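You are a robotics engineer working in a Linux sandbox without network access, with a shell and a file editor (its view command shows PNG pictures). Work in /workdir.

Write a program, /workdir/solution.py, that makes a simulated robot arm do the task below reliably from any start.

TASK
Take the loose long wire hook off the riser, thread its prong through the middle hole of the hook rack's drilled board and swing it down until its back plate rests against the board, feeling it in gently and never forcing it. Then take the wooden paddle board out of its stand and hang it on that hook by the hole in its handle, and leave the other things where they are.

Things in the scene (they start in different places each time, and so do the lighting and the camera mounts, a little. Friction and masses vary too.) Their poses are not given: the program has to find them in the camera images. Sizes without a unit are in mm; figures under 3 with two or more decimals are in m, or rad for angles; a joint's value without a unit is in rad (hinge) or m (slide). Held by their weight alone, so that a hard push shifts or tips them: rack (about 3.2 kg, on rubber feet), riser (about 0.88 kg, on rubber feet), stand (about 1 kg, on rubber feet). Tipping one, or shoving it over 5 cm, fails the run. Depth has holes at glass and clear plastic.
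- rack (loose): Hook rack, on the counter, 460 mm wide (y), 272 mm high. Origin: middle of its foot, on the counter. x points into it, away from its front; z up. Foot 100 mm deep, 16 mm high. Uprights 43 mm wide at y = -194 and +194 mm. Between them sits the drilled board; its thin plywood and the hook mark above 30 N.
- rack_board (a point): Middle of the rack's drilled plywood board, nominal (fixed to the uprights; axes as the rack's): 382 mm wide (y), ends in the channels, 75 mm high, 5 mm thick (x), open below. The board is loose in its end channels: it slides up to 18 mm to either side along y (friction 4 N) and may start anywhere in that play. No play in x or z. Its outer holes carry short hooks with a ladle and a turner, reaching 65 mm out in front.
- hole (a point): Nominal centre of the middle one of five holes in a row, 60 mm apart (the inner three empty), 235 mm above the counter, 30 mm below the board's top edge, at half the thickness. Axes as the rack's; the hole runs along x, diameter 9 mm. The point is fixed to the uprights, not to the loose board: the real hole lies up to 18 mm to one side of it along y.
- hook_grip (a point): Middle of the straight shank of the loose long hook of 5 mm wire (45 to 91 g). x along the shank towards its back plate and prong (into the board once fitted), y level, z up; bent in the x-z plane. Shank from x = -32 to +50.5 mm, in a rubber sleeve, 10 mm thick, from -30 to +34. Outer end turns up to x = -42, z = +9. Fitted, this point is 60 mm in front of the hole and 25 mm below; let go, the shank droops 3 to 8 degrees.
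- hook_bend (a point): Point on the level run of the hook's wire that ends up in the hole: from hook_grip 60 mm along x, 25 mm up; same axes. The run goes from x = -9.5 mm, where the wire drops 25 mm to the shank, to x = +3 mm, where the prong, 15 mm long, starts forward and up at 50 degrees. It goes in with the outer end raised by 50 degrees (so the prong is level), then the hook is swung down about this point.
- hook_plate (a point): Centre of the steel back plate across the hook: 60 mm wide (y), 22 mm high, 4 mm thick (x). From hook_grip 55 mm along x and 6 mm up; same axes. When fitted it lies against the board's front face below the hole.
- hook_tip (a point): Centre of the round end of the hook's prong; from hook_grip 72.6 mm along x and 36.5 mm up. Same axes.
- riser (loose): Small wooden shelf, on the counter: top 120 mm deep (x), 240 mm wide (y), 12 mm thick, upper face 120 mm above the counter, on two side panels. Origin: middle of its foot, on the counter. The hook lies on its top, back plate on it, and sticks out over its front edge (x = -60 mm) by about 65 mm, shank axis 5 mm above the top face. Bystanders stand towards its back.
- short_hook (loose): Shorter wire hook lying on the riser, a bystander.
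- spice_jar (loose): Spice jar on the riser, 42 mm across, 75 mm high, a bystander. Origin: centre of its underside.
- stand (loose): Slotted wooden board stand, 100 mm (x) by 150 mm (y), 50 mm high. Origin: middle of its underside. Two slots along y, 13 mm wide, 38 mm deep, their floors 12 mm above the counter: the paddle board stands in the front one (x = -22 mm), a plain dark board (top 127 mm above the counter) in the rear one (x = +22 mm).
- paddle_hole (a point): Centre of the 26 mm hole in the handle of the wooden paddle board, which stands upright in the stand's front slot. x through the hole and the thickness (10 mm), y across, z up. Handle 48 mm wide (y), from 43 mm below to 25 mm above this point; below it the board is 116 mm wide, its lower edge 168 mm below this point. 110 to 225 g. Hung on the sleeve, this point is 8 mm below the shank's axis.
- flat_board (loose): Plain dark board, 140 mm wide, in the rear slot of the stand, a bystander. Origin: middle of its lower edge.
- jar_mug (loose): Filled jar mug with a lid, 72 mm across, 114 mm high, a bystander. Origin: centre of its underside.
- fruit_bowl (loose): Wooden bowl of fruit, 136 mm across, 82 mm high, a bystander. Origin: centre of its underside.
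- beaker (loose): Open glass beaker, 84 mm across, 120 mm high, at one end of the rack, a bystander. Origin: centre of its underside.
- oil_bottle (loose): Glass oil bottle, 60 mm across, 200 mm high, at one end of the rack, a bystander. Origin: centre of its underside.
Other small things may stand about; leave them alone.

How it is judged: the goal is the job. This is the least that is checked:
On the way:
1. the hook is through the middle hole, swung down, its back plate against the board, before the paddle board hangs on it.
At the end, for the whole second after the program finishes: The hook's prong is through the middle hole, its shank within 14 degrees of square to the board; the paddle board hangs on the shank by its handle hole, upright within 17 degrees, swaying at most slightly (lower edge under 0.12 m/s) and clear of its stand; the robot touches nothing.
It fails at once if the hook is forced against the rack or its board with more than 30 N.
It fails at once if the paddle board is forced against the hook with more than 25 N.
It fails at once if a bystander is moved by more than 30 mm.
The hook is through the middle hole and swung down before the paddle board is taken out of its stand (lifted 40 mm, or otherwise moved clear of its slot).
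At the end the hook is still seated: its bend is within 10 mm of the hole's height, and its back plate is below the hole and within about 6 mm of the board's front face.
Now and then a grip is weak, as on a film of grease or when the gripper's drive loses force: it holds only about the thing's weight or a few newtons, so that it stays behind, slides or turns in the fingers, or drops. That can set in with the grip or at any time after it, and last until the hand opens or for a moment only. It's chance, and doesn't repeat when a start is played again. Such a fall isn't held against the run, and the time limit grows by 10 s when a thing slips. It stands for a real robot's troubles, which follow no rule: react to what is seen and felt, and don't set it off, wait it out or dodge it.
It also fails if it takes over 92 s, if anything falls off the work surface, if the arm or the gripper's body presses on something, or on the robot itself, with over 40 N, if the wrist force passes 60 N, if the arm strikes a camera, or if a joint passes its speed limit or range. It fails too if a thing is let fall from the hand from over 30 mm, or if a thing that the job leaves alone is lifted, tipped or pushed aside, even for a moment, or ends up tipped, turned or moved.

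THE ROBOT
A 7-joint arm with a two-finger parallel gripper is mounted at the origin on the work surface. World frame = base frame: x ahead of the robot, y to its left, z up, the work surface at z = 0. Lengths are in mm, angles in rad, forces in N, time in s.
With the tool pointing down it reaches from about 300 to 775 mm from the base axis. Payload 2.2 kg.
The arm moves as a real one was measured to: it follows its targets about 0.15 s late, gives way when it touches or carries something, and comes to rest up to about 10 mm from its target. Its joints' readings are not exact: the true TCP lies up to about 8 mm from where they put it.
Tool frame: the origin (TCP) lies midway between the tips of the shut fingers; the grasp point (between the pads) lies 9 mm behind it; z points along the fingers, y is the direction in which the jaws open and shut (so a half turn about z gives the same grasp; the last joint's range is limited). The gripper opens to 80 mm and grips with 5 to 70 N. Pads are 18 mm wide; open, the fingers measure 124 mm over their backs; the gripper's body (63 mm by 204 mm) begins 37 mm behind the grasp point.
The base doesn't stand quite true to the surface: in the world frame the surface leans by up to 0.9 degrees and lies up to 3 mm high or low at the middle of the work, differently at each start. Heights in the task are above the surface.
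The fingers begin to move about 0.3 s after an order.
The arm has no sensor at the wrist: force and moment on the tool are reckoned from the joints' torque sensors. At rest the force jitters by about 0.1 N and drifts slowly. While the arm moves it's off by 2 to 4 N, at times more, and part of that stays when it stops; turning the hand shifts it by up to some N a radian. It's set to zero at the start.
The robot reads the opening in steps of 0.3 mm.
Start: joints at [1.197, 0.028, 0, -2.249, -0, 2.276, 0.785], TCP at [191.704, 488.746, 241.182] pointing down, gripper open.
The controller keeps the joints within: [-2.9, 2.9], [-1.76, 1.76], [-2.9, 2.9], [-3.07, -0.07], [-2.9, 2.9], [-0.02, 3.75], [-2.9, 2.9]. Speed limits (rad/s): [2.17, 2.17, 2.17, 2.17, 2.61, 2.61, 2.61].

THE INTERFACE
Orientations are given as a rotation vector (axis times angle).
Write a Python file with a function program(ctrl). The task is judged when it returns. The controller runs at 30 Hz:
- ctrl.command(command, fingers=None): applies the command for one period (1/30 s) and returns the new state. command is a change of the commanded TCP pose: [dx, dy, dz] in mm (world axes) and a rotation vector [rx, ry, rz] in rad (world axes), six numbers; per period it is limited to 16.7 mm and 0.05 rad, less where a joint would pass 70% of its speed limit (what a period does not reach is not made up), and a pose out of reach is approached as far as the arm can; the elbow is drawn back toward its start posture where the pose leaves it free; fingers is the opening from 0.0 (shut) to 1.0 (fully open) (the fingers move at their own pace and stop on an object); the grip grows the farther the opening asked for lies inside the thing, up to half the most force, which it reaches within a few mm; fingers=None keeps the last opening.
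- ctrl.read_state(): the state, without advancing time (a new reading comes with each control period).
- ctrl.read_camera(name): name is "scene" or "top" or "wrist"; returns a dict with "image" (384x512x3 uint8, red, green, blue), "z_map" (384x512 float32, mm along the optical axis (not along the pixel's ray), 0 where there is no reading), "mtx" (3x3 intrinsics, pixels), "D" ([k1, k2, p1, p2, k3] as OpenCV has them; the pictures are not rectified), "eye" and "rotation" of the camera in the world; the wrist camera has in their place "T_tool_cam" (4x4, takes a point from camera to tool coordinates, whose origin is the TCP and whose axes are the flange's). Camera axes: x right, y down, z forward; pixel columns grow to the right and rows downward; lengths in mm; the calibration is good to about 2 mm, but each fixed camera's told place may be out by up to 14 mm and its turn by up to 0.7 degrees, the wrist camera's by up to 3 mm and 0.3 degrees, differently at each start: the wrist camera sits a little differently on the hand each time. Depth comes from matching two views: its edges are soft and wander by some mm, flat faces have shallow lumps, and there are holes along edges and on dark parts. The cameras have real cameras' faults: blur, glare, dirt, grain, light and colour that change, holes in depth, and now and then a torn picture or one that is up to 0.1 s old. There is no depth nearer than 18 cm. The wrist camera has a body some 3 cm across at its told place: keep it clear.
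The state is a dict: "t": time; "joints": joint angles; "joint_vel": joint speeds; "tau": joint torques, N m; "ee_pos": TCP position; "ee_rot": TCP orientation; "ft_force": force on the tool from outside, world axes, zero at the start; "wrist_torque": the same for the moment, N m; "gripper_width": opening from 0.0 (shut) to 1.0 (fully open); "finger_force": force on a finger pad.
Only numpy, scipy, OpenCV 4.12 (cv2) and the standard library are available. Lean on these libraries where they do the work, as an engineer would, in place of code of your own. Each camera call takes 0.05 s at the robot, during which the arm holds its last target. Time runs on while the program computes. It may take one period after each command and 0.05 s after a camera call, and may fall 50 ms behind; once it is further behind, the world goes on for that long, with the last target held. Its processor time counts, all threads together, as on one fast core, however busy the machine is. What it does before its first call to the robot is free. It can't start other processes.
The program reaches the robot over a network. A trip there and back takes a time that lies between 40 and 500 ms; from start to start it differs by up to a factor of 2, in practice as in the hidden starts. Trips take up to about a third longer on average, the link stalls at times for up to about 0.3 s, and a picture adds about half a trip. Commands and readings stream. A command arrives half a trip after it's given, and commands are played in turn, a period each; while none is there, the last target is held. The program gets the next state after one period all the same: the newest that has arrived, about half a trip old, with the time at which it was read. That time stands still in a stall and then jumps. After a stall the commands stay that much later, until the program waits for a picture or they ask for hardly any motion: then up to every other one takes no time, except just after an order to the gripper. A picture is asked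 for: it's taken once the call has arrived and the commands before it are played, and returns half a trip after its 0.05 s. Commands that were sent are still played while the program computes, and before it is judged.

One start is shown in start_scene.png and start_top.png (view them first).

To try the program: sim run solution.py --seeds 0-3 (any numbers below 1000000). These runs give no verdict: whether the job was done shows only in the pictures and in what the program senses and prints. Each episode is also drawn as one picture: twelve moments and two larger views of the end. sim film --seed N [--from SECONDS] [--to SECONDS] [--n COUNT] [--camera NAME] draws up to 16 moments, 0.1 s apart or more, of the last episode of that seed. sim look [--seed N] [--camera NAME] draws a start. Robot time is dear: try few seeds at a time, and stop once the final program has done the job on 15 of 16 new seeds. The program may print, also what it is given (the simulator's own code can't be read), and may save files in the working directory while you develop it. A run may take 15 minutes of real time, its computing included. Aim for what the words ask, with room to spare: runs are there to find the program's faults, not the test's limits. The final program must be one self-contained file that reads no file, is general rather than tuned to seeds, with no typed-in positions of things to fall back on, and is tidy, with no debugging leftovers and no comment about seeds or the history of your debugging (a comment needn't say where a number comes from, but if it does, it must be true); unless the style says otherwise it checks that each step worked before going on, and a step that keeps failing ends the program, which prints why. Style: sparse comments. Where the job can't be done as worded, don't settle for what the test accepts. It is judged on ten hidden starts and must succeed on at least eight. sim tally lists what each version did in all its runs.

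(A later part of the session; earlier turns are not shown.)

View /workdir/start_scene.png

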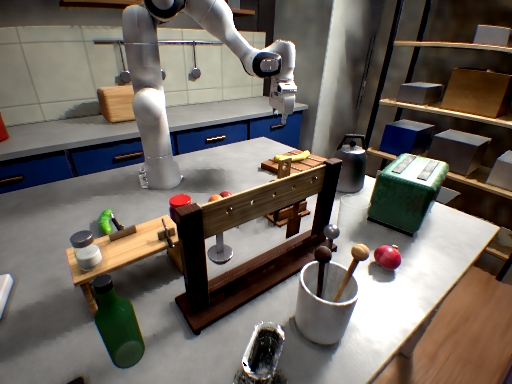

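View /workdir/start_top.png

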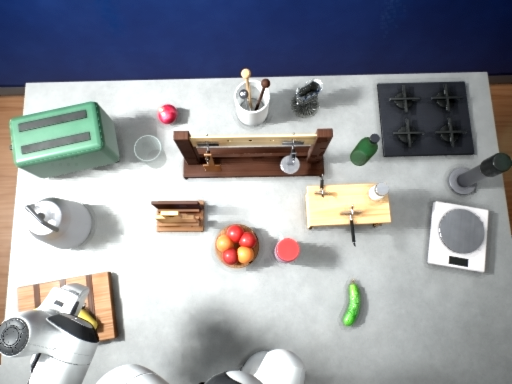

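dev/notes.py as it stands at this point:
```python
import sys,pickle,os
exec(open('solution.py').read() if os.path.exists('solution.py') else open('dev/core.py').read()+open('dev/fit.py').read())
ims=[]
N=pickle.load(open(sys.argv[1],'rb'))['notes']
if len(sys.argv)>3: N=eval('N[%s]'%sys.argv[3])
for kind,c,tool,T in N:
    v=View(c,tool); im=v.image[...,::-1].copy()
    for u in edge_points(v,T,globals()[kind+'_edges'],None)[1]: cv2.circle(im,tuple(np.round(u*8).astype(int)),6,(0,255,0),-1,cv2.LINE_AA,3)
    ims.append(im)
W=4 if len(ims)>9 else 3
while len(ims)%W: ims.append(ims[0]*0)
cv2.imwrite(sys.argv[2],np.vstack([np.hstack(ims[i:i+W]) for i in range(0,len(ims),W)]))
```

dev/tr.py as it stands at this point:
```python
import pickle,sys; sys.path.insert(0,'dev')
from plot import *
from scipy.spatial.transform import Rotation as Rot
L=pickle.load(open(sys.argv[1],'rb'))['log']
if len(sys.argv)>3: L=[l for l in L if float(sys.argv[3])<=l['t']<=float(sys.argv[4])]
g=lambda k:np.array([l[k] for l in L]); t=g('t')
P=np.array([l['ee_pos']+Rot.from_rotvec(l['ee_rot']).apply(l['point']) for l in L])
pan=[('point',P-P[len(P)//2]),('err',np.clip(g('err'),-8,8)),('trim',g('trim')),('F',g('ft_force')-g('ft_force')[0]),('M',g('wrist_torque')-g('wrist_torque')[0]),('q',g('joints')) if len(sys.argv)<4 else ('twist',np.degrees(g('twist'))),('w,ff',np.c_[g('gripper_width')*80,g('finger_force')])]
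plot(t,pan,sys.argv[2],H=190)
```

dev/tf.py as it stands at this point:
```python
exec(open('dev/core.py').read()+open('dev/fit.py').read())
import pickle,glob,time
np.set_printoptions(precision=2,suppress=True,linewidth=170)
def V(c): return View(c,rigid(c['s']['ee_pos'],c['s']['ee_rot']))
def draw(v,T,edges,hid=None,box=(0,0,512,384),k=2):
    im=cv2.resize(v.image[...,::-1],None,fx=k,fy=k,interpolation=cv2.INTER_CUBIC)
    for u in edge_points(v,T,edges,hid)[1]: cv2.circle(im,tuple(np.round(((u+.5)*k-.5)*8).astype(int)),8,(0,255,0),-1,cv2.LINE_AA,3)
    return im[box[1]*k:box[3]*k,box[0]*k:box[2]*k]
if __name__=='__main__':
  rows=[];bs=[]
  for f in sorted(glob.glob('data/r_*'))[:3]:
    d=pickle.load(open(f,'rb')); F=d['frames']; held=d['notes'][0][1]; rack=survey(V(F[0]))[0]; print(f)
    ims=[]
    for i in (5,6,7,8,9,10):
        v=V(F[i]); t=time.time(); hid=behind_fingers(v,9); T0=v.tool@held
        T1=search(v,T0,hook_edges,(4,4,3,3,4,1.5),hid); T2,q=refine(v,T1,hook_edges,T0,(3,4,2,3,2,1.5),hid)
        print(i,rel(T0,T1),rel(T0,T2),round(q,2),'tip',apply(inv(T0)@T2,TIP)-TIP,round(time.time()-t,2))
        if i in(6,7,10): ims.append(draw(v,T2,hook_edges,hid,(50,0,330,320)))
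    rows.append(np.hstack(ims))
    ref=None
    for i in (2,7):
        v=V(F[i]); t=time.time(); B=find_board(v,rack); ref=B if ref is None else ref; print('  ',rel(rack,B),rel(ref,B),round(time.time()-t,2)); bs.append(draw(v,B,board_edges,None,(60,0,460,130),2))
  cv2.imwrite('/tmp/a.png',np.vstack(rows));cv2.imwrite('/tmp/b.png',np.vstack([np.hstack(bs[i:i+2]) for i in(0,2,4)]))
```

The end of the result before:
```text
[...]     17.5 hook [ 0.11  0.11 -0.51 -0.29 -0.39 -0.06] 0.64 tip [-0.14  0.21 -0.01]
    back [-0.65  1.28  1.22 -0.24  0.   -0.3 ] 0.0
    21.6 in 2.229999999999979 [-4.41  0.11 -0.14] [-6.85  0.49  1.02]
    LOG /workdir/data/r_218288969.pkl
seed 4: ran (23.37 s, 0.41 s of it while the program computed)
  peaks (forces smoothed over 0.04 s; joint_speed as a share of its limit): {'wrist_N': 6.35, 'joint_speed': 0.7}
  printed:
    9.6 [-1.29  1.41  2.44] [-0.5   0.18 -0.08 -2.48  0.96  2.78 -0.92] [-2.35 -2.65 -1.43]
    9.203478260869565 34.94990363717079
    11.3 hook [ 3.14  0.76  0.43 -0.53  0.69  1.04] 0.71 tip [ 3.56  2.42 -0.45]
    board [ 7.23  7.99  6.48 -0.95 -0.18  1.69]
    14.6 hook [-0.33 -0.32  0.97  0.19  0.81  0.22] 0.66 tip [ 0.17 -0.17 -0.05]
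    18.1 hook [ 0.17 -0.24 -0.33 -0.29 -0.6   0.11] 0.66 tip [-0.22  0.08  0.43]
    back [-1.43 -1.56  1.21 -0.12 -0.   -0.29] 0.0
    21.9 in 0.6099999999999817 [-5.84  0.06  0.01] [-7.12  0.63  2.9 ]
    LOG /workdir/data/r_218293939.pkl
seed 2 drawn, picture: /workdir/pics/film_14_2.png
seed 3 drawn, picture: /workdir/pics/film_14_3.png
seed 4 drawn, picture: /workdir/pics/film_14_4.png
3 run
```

```bash
cd /workdir; python3 dev/notes.py data/r_218417861.pkl /tmp/a.png; python3 dev/notes.py data/r_218288969.pkl /tmp/b1.png; python3 dev/notes.py data/r_218293939.pkl /tmp/b2.png; python3 -c "
import cv2,numpy as np; cv2.imwrite('/tmp/b.png',np.vstack([cv2.imread('/tmp/b%d.png'%i)[384:] for i in (1,2)]))"; python3 dev/tr.py data/r_218288969.pkl /tmp/c.png
```

View /tmp/a.png

View /tmp/b.png

View /tmp/c.png

View /workdir/pics/film_14_2.png

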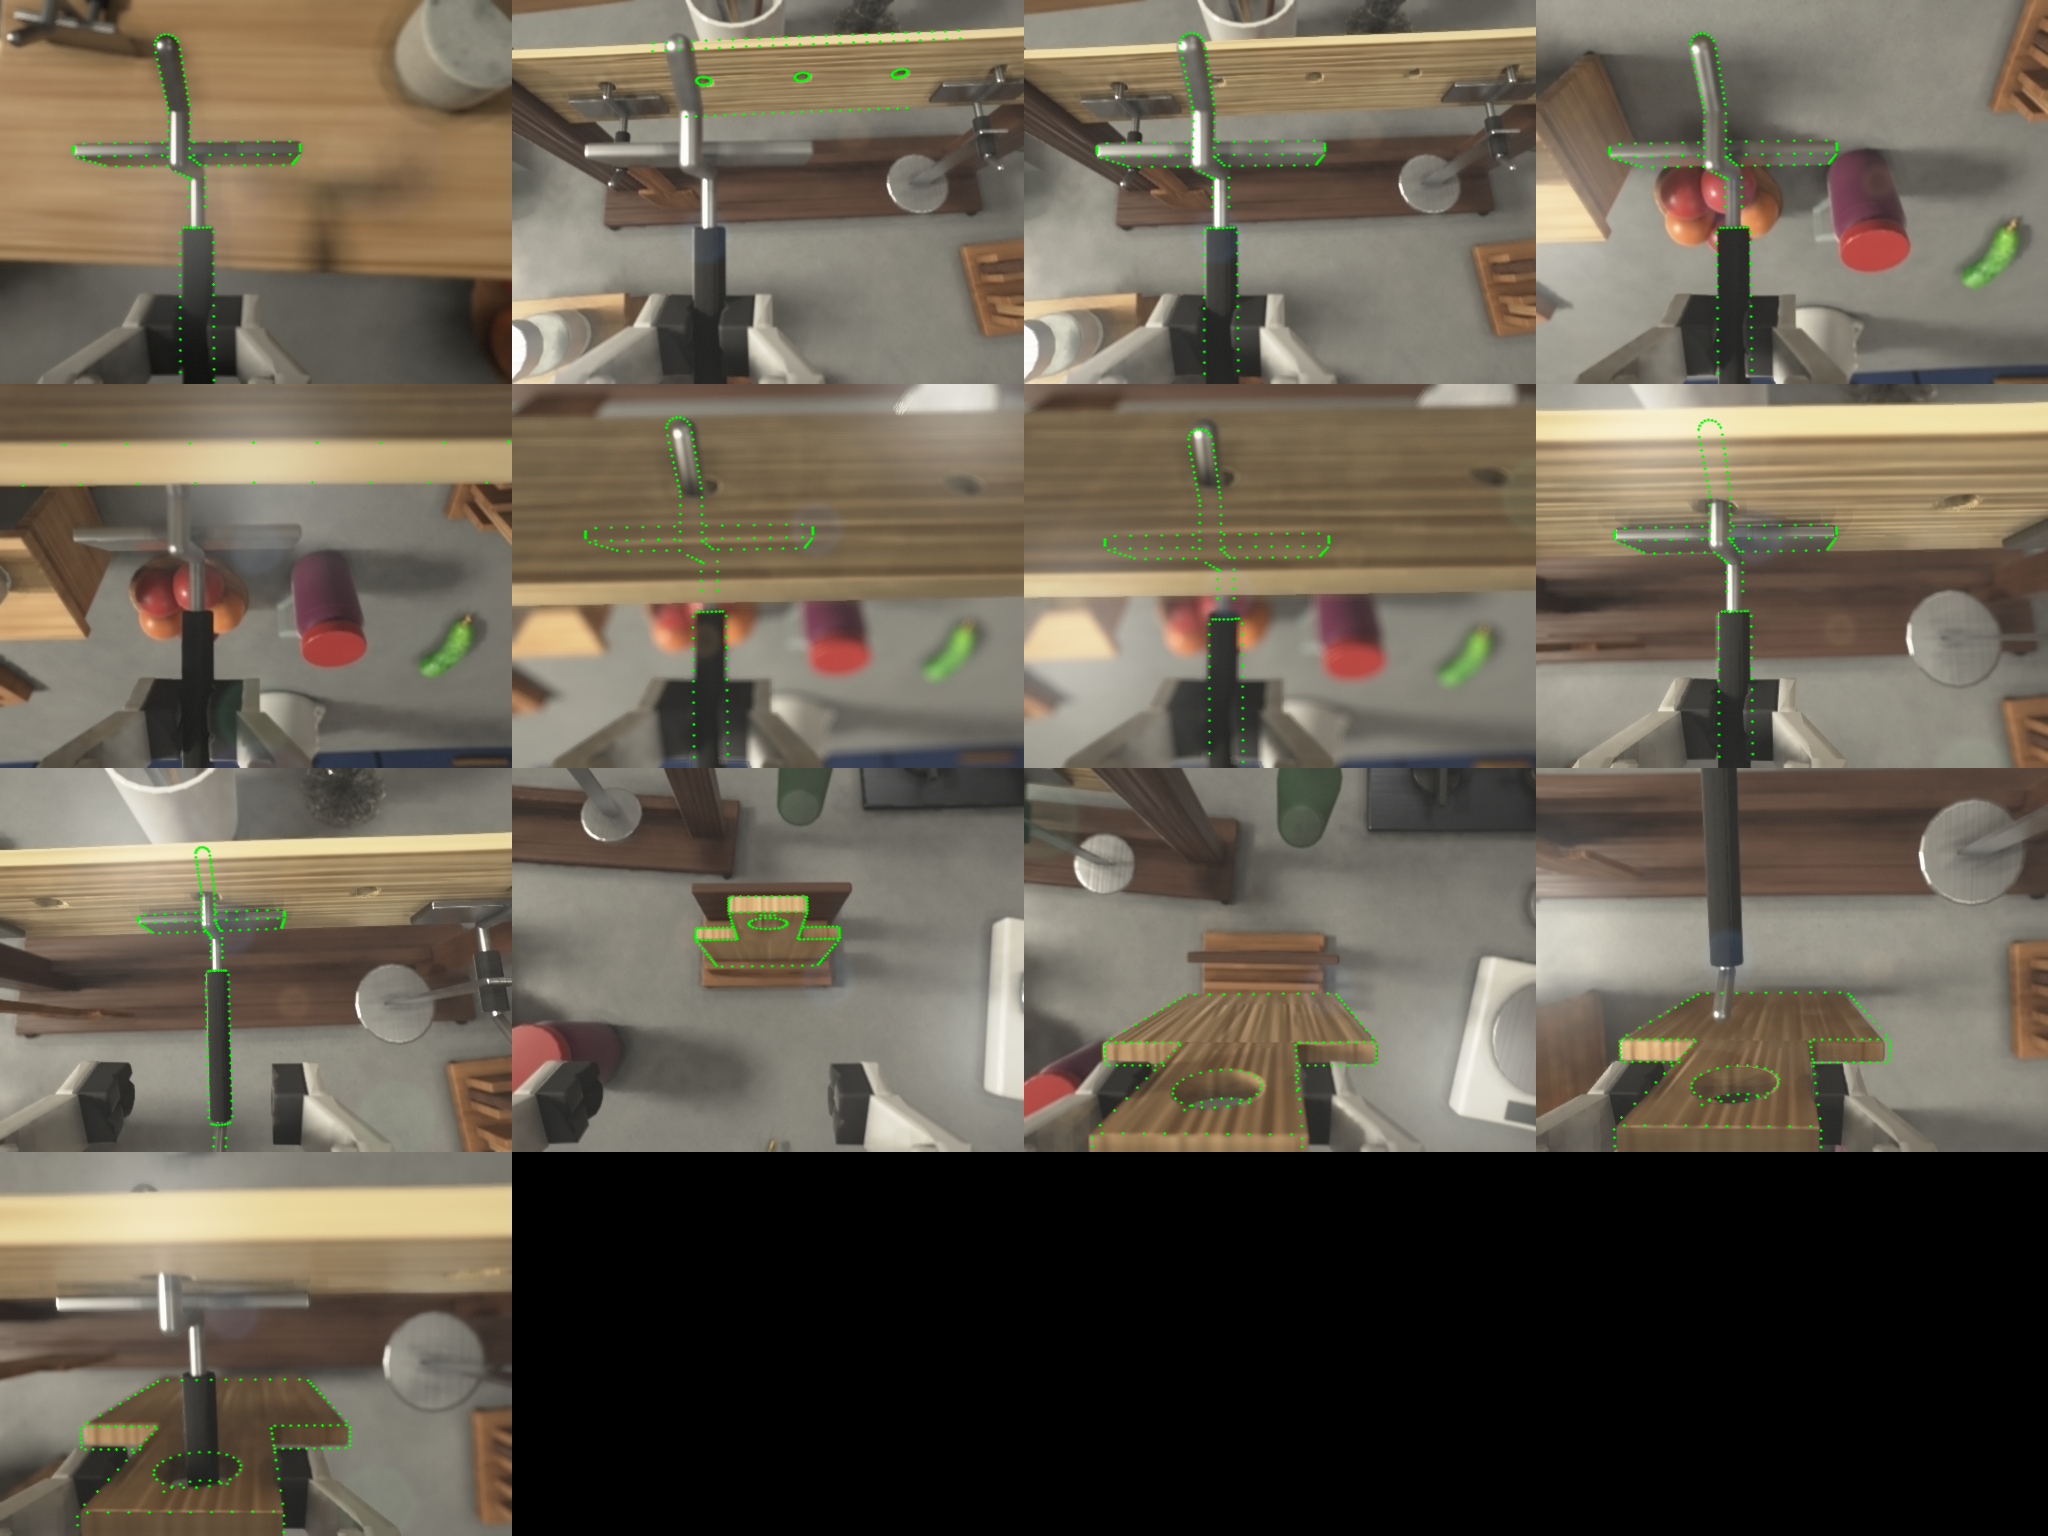

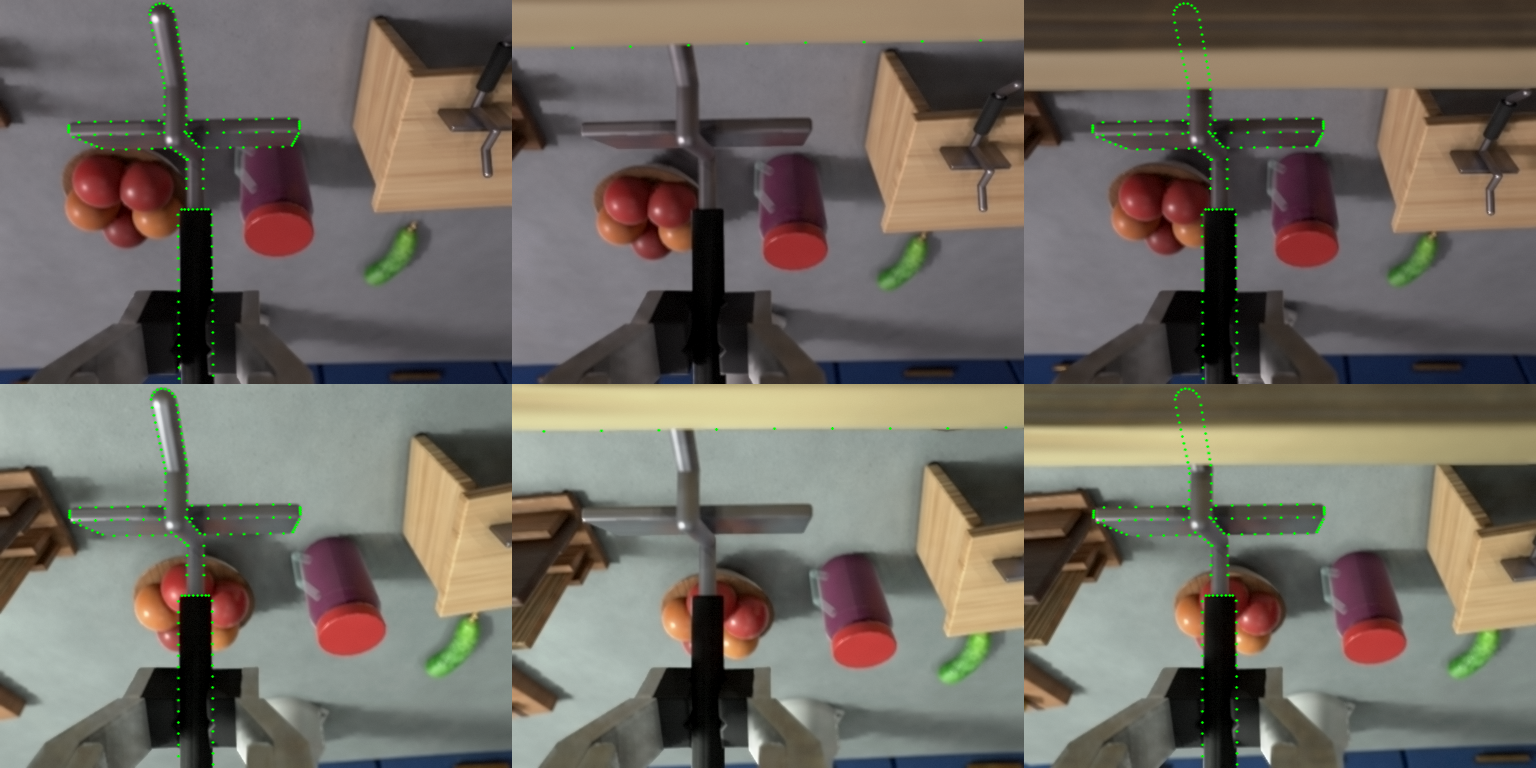

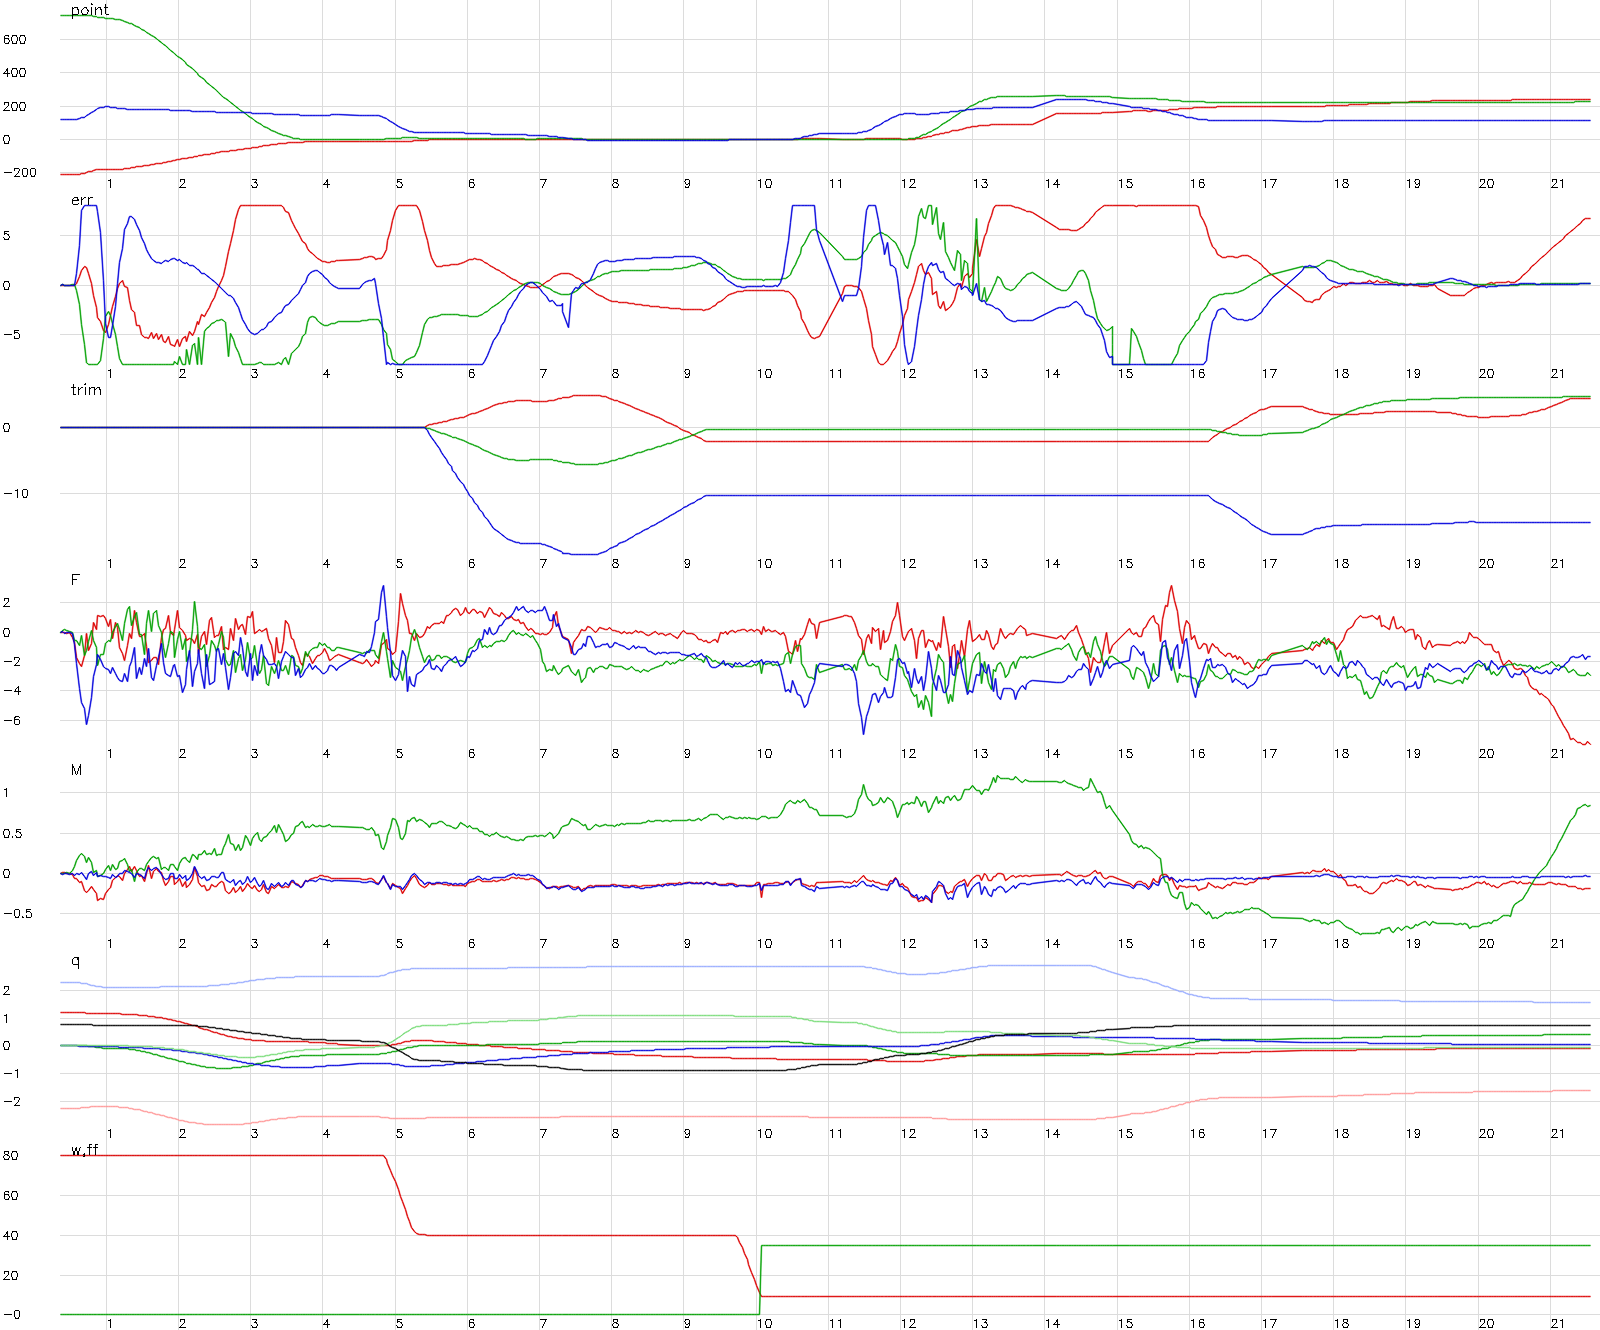

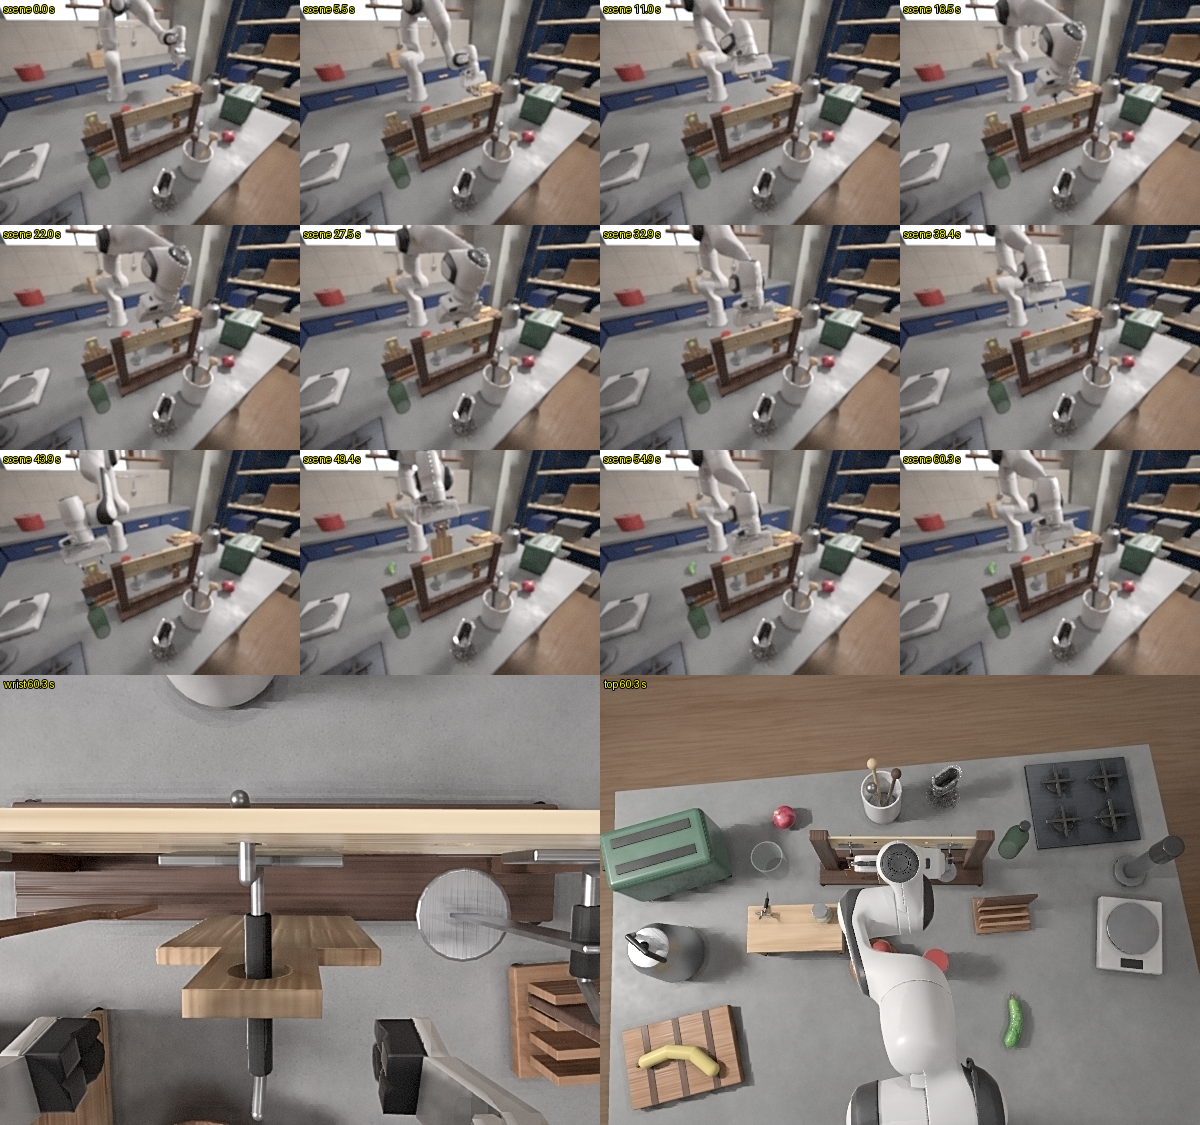

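```bash
cd /workdir; cat > dev/an.py <<'E'
exec(open('dev/tf.py').read().split("if __name__")[0])
for f in sorted(glob.glob('data/r_*'))[:3]:
    d=pickle.load(open(f,'rb')); F=d['frames']; rack=survey(V(F[0]))[0]; print(f)
    ref=find_board(V(F[7]),rack)
    for i in (8,9):
        v=V(F[i]); B,q=refine(v,search(v,ref,board_edges,(4,4,4,.3,.3,.3)),board_edges,ref,(4,4,4,.3,.3,.3)); print(rel(ref,B),q, apply(inv(ref),v.eye))
for f in ('218417861','218288969','218293939'):
    N=pickle.load(open('data/r_%s.pkl'%f,'rb'))['notes']; hole=N[1][3]; print(f); rows=[]
    for kind,c,tool,T in N[4:6]:
        v=View(c,tool); e=apply(inv(hole),v.eye)
        for x in (-2.5,2.5):
            s=np.arange(-5,5,.05); p=np.array([[[x+a,y,30] for y in np.linspace(-38,8,20)] for a in s]); uv=v.project(apply(hole,p))
            if uv[100,:,1].min()<8: continue
            g=v.contrast(uv,np.array([0,1.]))[0].mean(1)*(abs(s)<2.6); print('  eye',e,x,'dx',s[g.argmax()].round(2),'slope',((e[0]-x)/(e[2]-30)).round(3),g.max().round(3))
E
python3 dev/an.py
```

```text
data/r_217954131.pkl
[-0.41 -3.79 -0.84  0.05 -0.05 -0.15] 0.6392809991600998 [-56.46  -1.29 167.03]
[-0.67 -3.82 -1.05  0.03 -0.04 -0.2 ] 0.5823056614482149 [-21.84  -1.42 133.78]
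data/r_217955838.pkl
[-0.45 -1.18  1.24  0.01  0.04 -0.03] 0.6078912112158223 [-45.82   4.1  172.3 ]
[-0.77 -0.45  2.1  -0.01  0.08  0.03] 0.5184202120623067 [-12.24   3.53 139.72]
data/r_217956939.pkl
[-0.24 -3.36  0.4   0.03  0.03 -0.09] 0.6875588636070222 [-66.5  -12.05 170.71]
[-0.77 -3.78  0.34  0.04  0.14 -0.17] 0.6404251506680078 [-31.53 -11.94 137.98]
218417861
  eye [ 17.87 -18.5   70.34] -2.5 dx -2.55 slope 0.505 0.042
  eye [ 17.87 -18.5   70.34] 2.5 dx -2.0 slope 0.381 0.063
  eye [ 40.86 -18.65  71.27] -2.5 dx 1.4 slope 1.051 0.084
  eye [ 40.86 -18.65  71.27] 2.5 dx -1.05 slope 0.93 0.034
218288969
  eye [ 13.59 -18.49  73.05] -2.5 dx -1.25 slope 0.374 0.044
  eye [ 21.05 -18.62  72.87] -2.5 dx -0.8 slope 0.549 0.05
  eye [ 21.05 -18.62  72.87] 2.5 dx -0.3 slope 0.433 0.074
218293939
  eye [ 12.27 -18.37  73.66] -2.5 dx -1.95 slope 0.338 0.05
  eye [ 18.46 -18.56  73.73] -2.5 dx -1.55 slope 0.479 0.048
  eye [ 18.46 -18.56  73.73] 2.5 dx -1.2 slope 0.365 0.078
```

```bash
cd /workdir; cat > dev/t4.py <<'E'
def program(ctrl):
    arm=Arm(ctrl); rack,riser,pad=survey(arm.look('top')); mount=arm.look().mount
    arm.move(shifted(arm.goal,[30,-20,70]))
    G=eye_at(rack@grasp(ORIGIN,35),mount,rack[:3,3],235,20)
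    arm.move(G,400); arm.rest(); ref=find_board(arm.look(),rack)
    def m(tag):
        arm.rest(); v=arm.look(); B,q=refine(v,search(v,ref,board_edges,(4,6,4,.6,.3,.6)),board_edges,ref,(4,6,4,.6,.3,.6)); NOTES.append(('board',v,B))
        print(tag,rel(ref,B),round(q,2),np.round(arm.state['joints'],3))
    m('again'); arm.hold(2); m('later')
    G=eye_at(rack@grasp(ORIGIN,15),mount,rack[:3,3],180,22); arm.move(G); m('t15')
    for d in (Y,-Y,Y,X,-X,Z,-Z):
        arm.move(shifted(G,-25*d),100); arm.hold(.2); arm.move(G,100); m(str(d))
    G=eye_at(rack@grasp(ORIGIN,-26),mount,rack[:3,3],135,21); arm.move(shifted(G,30*Z)); arm.move(G,100); m('back')
    for d in (Y,-Y,Y):
        arm.move(shifted(G,-15*d),100); arm.hold(.2); arm.move(G,100); m(str(d))
E
cat dev/core.py dev/fit.py dev/t4.py dev/wrap.py > dev/x.py; sim run dev/x.py --seeds 3-4
```

```text
seed 3: ran (26.17 s, 0.64 s of it while the program computed)
  peaks (forces smoothed over 0.04 s; joint_speed as a share of its limit): {'wrist_N': 3.03, 'joint_speed': 0.48}
  printed:
    again [ 0.37  0.03 -1.   -0.22 -0.09  0.25] 0.68 [ 0.26 -0.32 -0.33 -2.67 -0.22  2.95  0.89]
    later [ 0.3   0.39 -0.8  -0.21 -0.1   0.29] 0.69 [ 0.15 -0.31 -0.2  -2.67 -0.08  2.95  0.78]
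    t15 [ 0.33 -1.53 -1.03 -0.09 -0.03  0.21] 0.66 [ 0.12 -0.09 -0.15 -2.32 -0.02  2.51  0.76]
    [0. 1. 0.] [ 0.09 -2.43 -0.53 -0.05 -0.04  0.16] 0.65 [ 0.06 -0.09 -0.09 -2.32  0.    2.51  0.72]
    [-0. -1. -0.] [ 0.39 -1.68 -1.18 -0.08 -0.02  0.21] 0.68 [ 0.03 -0.09 -0.06 -2.32  0.    2.51  0.74]
    [0. 1. 0.] [ 0.1  -1.84 -0.34 -0.09 -0.04  0.23] 0.65 [-0.   -0.09 -0.03 -2.32  0.01  2.51  0.71]
    [1. 0. 0.] [ 0.43 -1.47 -1.16 -0.09 -0.01  0.21] 0.69 [-0.   -0.09 -0.03 -2.32  0.01  2.5   0.71]
    [-1. -0. -0.] [ 0.2  -1.64 -1.01 -0.09 -0.02  0.25] 0.65 [-0.   -0.07 -0.03 -2.3   0.01  2.49  0.71]
    [0. 0. 1.] [ 0.26 -1.76 -1.26 -0.08 -0.03  0.2 ] 0.68 [-0.   -0.08 -0.03 -2.31  0.01  2.5   0.71]
    [-0. -0. -1.] [ 0.27 -1.85 -0.56 -0.08 -0.06  0.19] 0.64 [-0.01 -0.09 -0.03 -2.3   0.01  2.46  0.71]
    back [-0.67 -6.58 -0.12 -0.18  0.05 -0.23] 0.67 [-0.01  0.52 -0.02 -1.33  0.    1.38  0.73]
    [0. 1. 0.] [-0.66 -6.64 -0.14 -0.13  0.06 -0.23] 0.68 [-0.01  0.52 -0.01 -1.33 -0.01  1.38  0.74]
    [-0. -1. -0.] [-0.64 -6.67 -0.11 -0.16  0.03 -0.27] 0.69 [-0.01  0.52 -0.01 -1.33 -0.01  1.38  0.76]
    [0. 1. 0.] [-0.53 -6.48  0.09 -0.14  0.07 -0.22] 0.67 [-0.01  0.52 -0.01 -1.33 -0.01  1.38  0.74]
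    LOG /workdir/data/r_218610533.pkl
seed 4: ran (26.02 s, 0.19 s of it while the program computed)
  peaks (forces smoothed over 0.04 s; joint_speed as a share of its limit): {'wrist_N': 2.96, 'joint_speed': 0.53}
  printed:
    again [ 0.38  0.16 -1.5  -0.22 -0.04  0.22] 0.68 [ 0.12 -0.22 -0.09 -2.56 -0.48  2.91  1.35]
    later [ 0.45  0.64 -1.95 -0.19 -0.01  0.19] 0.68 [ 0.01 -0.21  0.03 -2.56 -0.42  2.91  1.32]
    t15 [ 0.11 -0.78 -2.92 -0.03 -0.05 -0.04] 0.68 [ 0.05 -0.    0.01 -2.22 -0.1   2.49  1.03]
    [0. 1. 0.] [-0.15 -0.91 -2.15 -0.02 -0.07  0.02] 0.68 [ 0.06 -0.   -0.   -2.22 -0.08  2.49  0.99]
    [-0. -1. -0.] [-0.15 -0.93 -2.39  0.   -0.07  0.  ] 0.68 [ 0.07 -0.   -0.01 -2.22 -0.08  2.48  1.02]
    [0. 1. 0.] [-0.15 -0.8  -2.26 -0.01 -0.05 -0.08] 0.66 [ 0.06 -0.    0.   -2.22 -0.07  2.48  0.99]
    [1. 0. 0.] [-0.22 -1.09 -2.17 -0.04 -0.    0.05] 0.64 [ 0.06 -0.01  0.   -2.22 -0.07  2.48  0.99]
    [-1. -0. -0.] [-0.06 -0.97 -2.49 -0.01 -0.03 -0.  ] 0.71 [ 0.06  0.01  0.   -2.2  -0.07  2.47  0.99]
    [0. 0. 1.] [-0.13 -1.07 -2.46 -0.03 -0.05  0.03] 0.69 [ 0.06  0.01  0.   -2.21 -0.07  2.48  0.99]
    [-0. -0. -1.] [-0.26 -0.88 -0.25  0.02  0.07 -0.03] 0.73 [ 0.06 -0.    0.   -2.2  -0.07  2.44  0.99]
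    back [-3.36 -5.3  -1.72 -0.2  -0.   -0.44] 0.6 [ 0.02  0.64 -0.   -1.13  0.04  1.31  0.93]
    [0. 1. 0.] [-3.32 -5.41 -1.76 -0.2   0.04 -0.42] 0.6 [ 0.01  0.64  0.02 -1.13  0.04  1.31  0.91]
    [-0. -1. -0.] [-3.39 -5.37 -1.88 -0.16  0.02 -0.43] 0.59 [ 0.    0.64  0.03 -1.13  0.04  1.31  0.93]
    [0. 1. 0.] [-3.35 -5.3  -1.78 -0.22  0.04 -0.43] 0.58 [ 0.    0.64  0.03 -1.13  0.04  1.31  0.92]
    LOG /workdir/data/r_218614657.pkl
seed 3 drawn, picture: /workdir/pics/film_16_3.png
seed 4 drawn, picture: /workdir/pics/film_16_4.png
2 run
```

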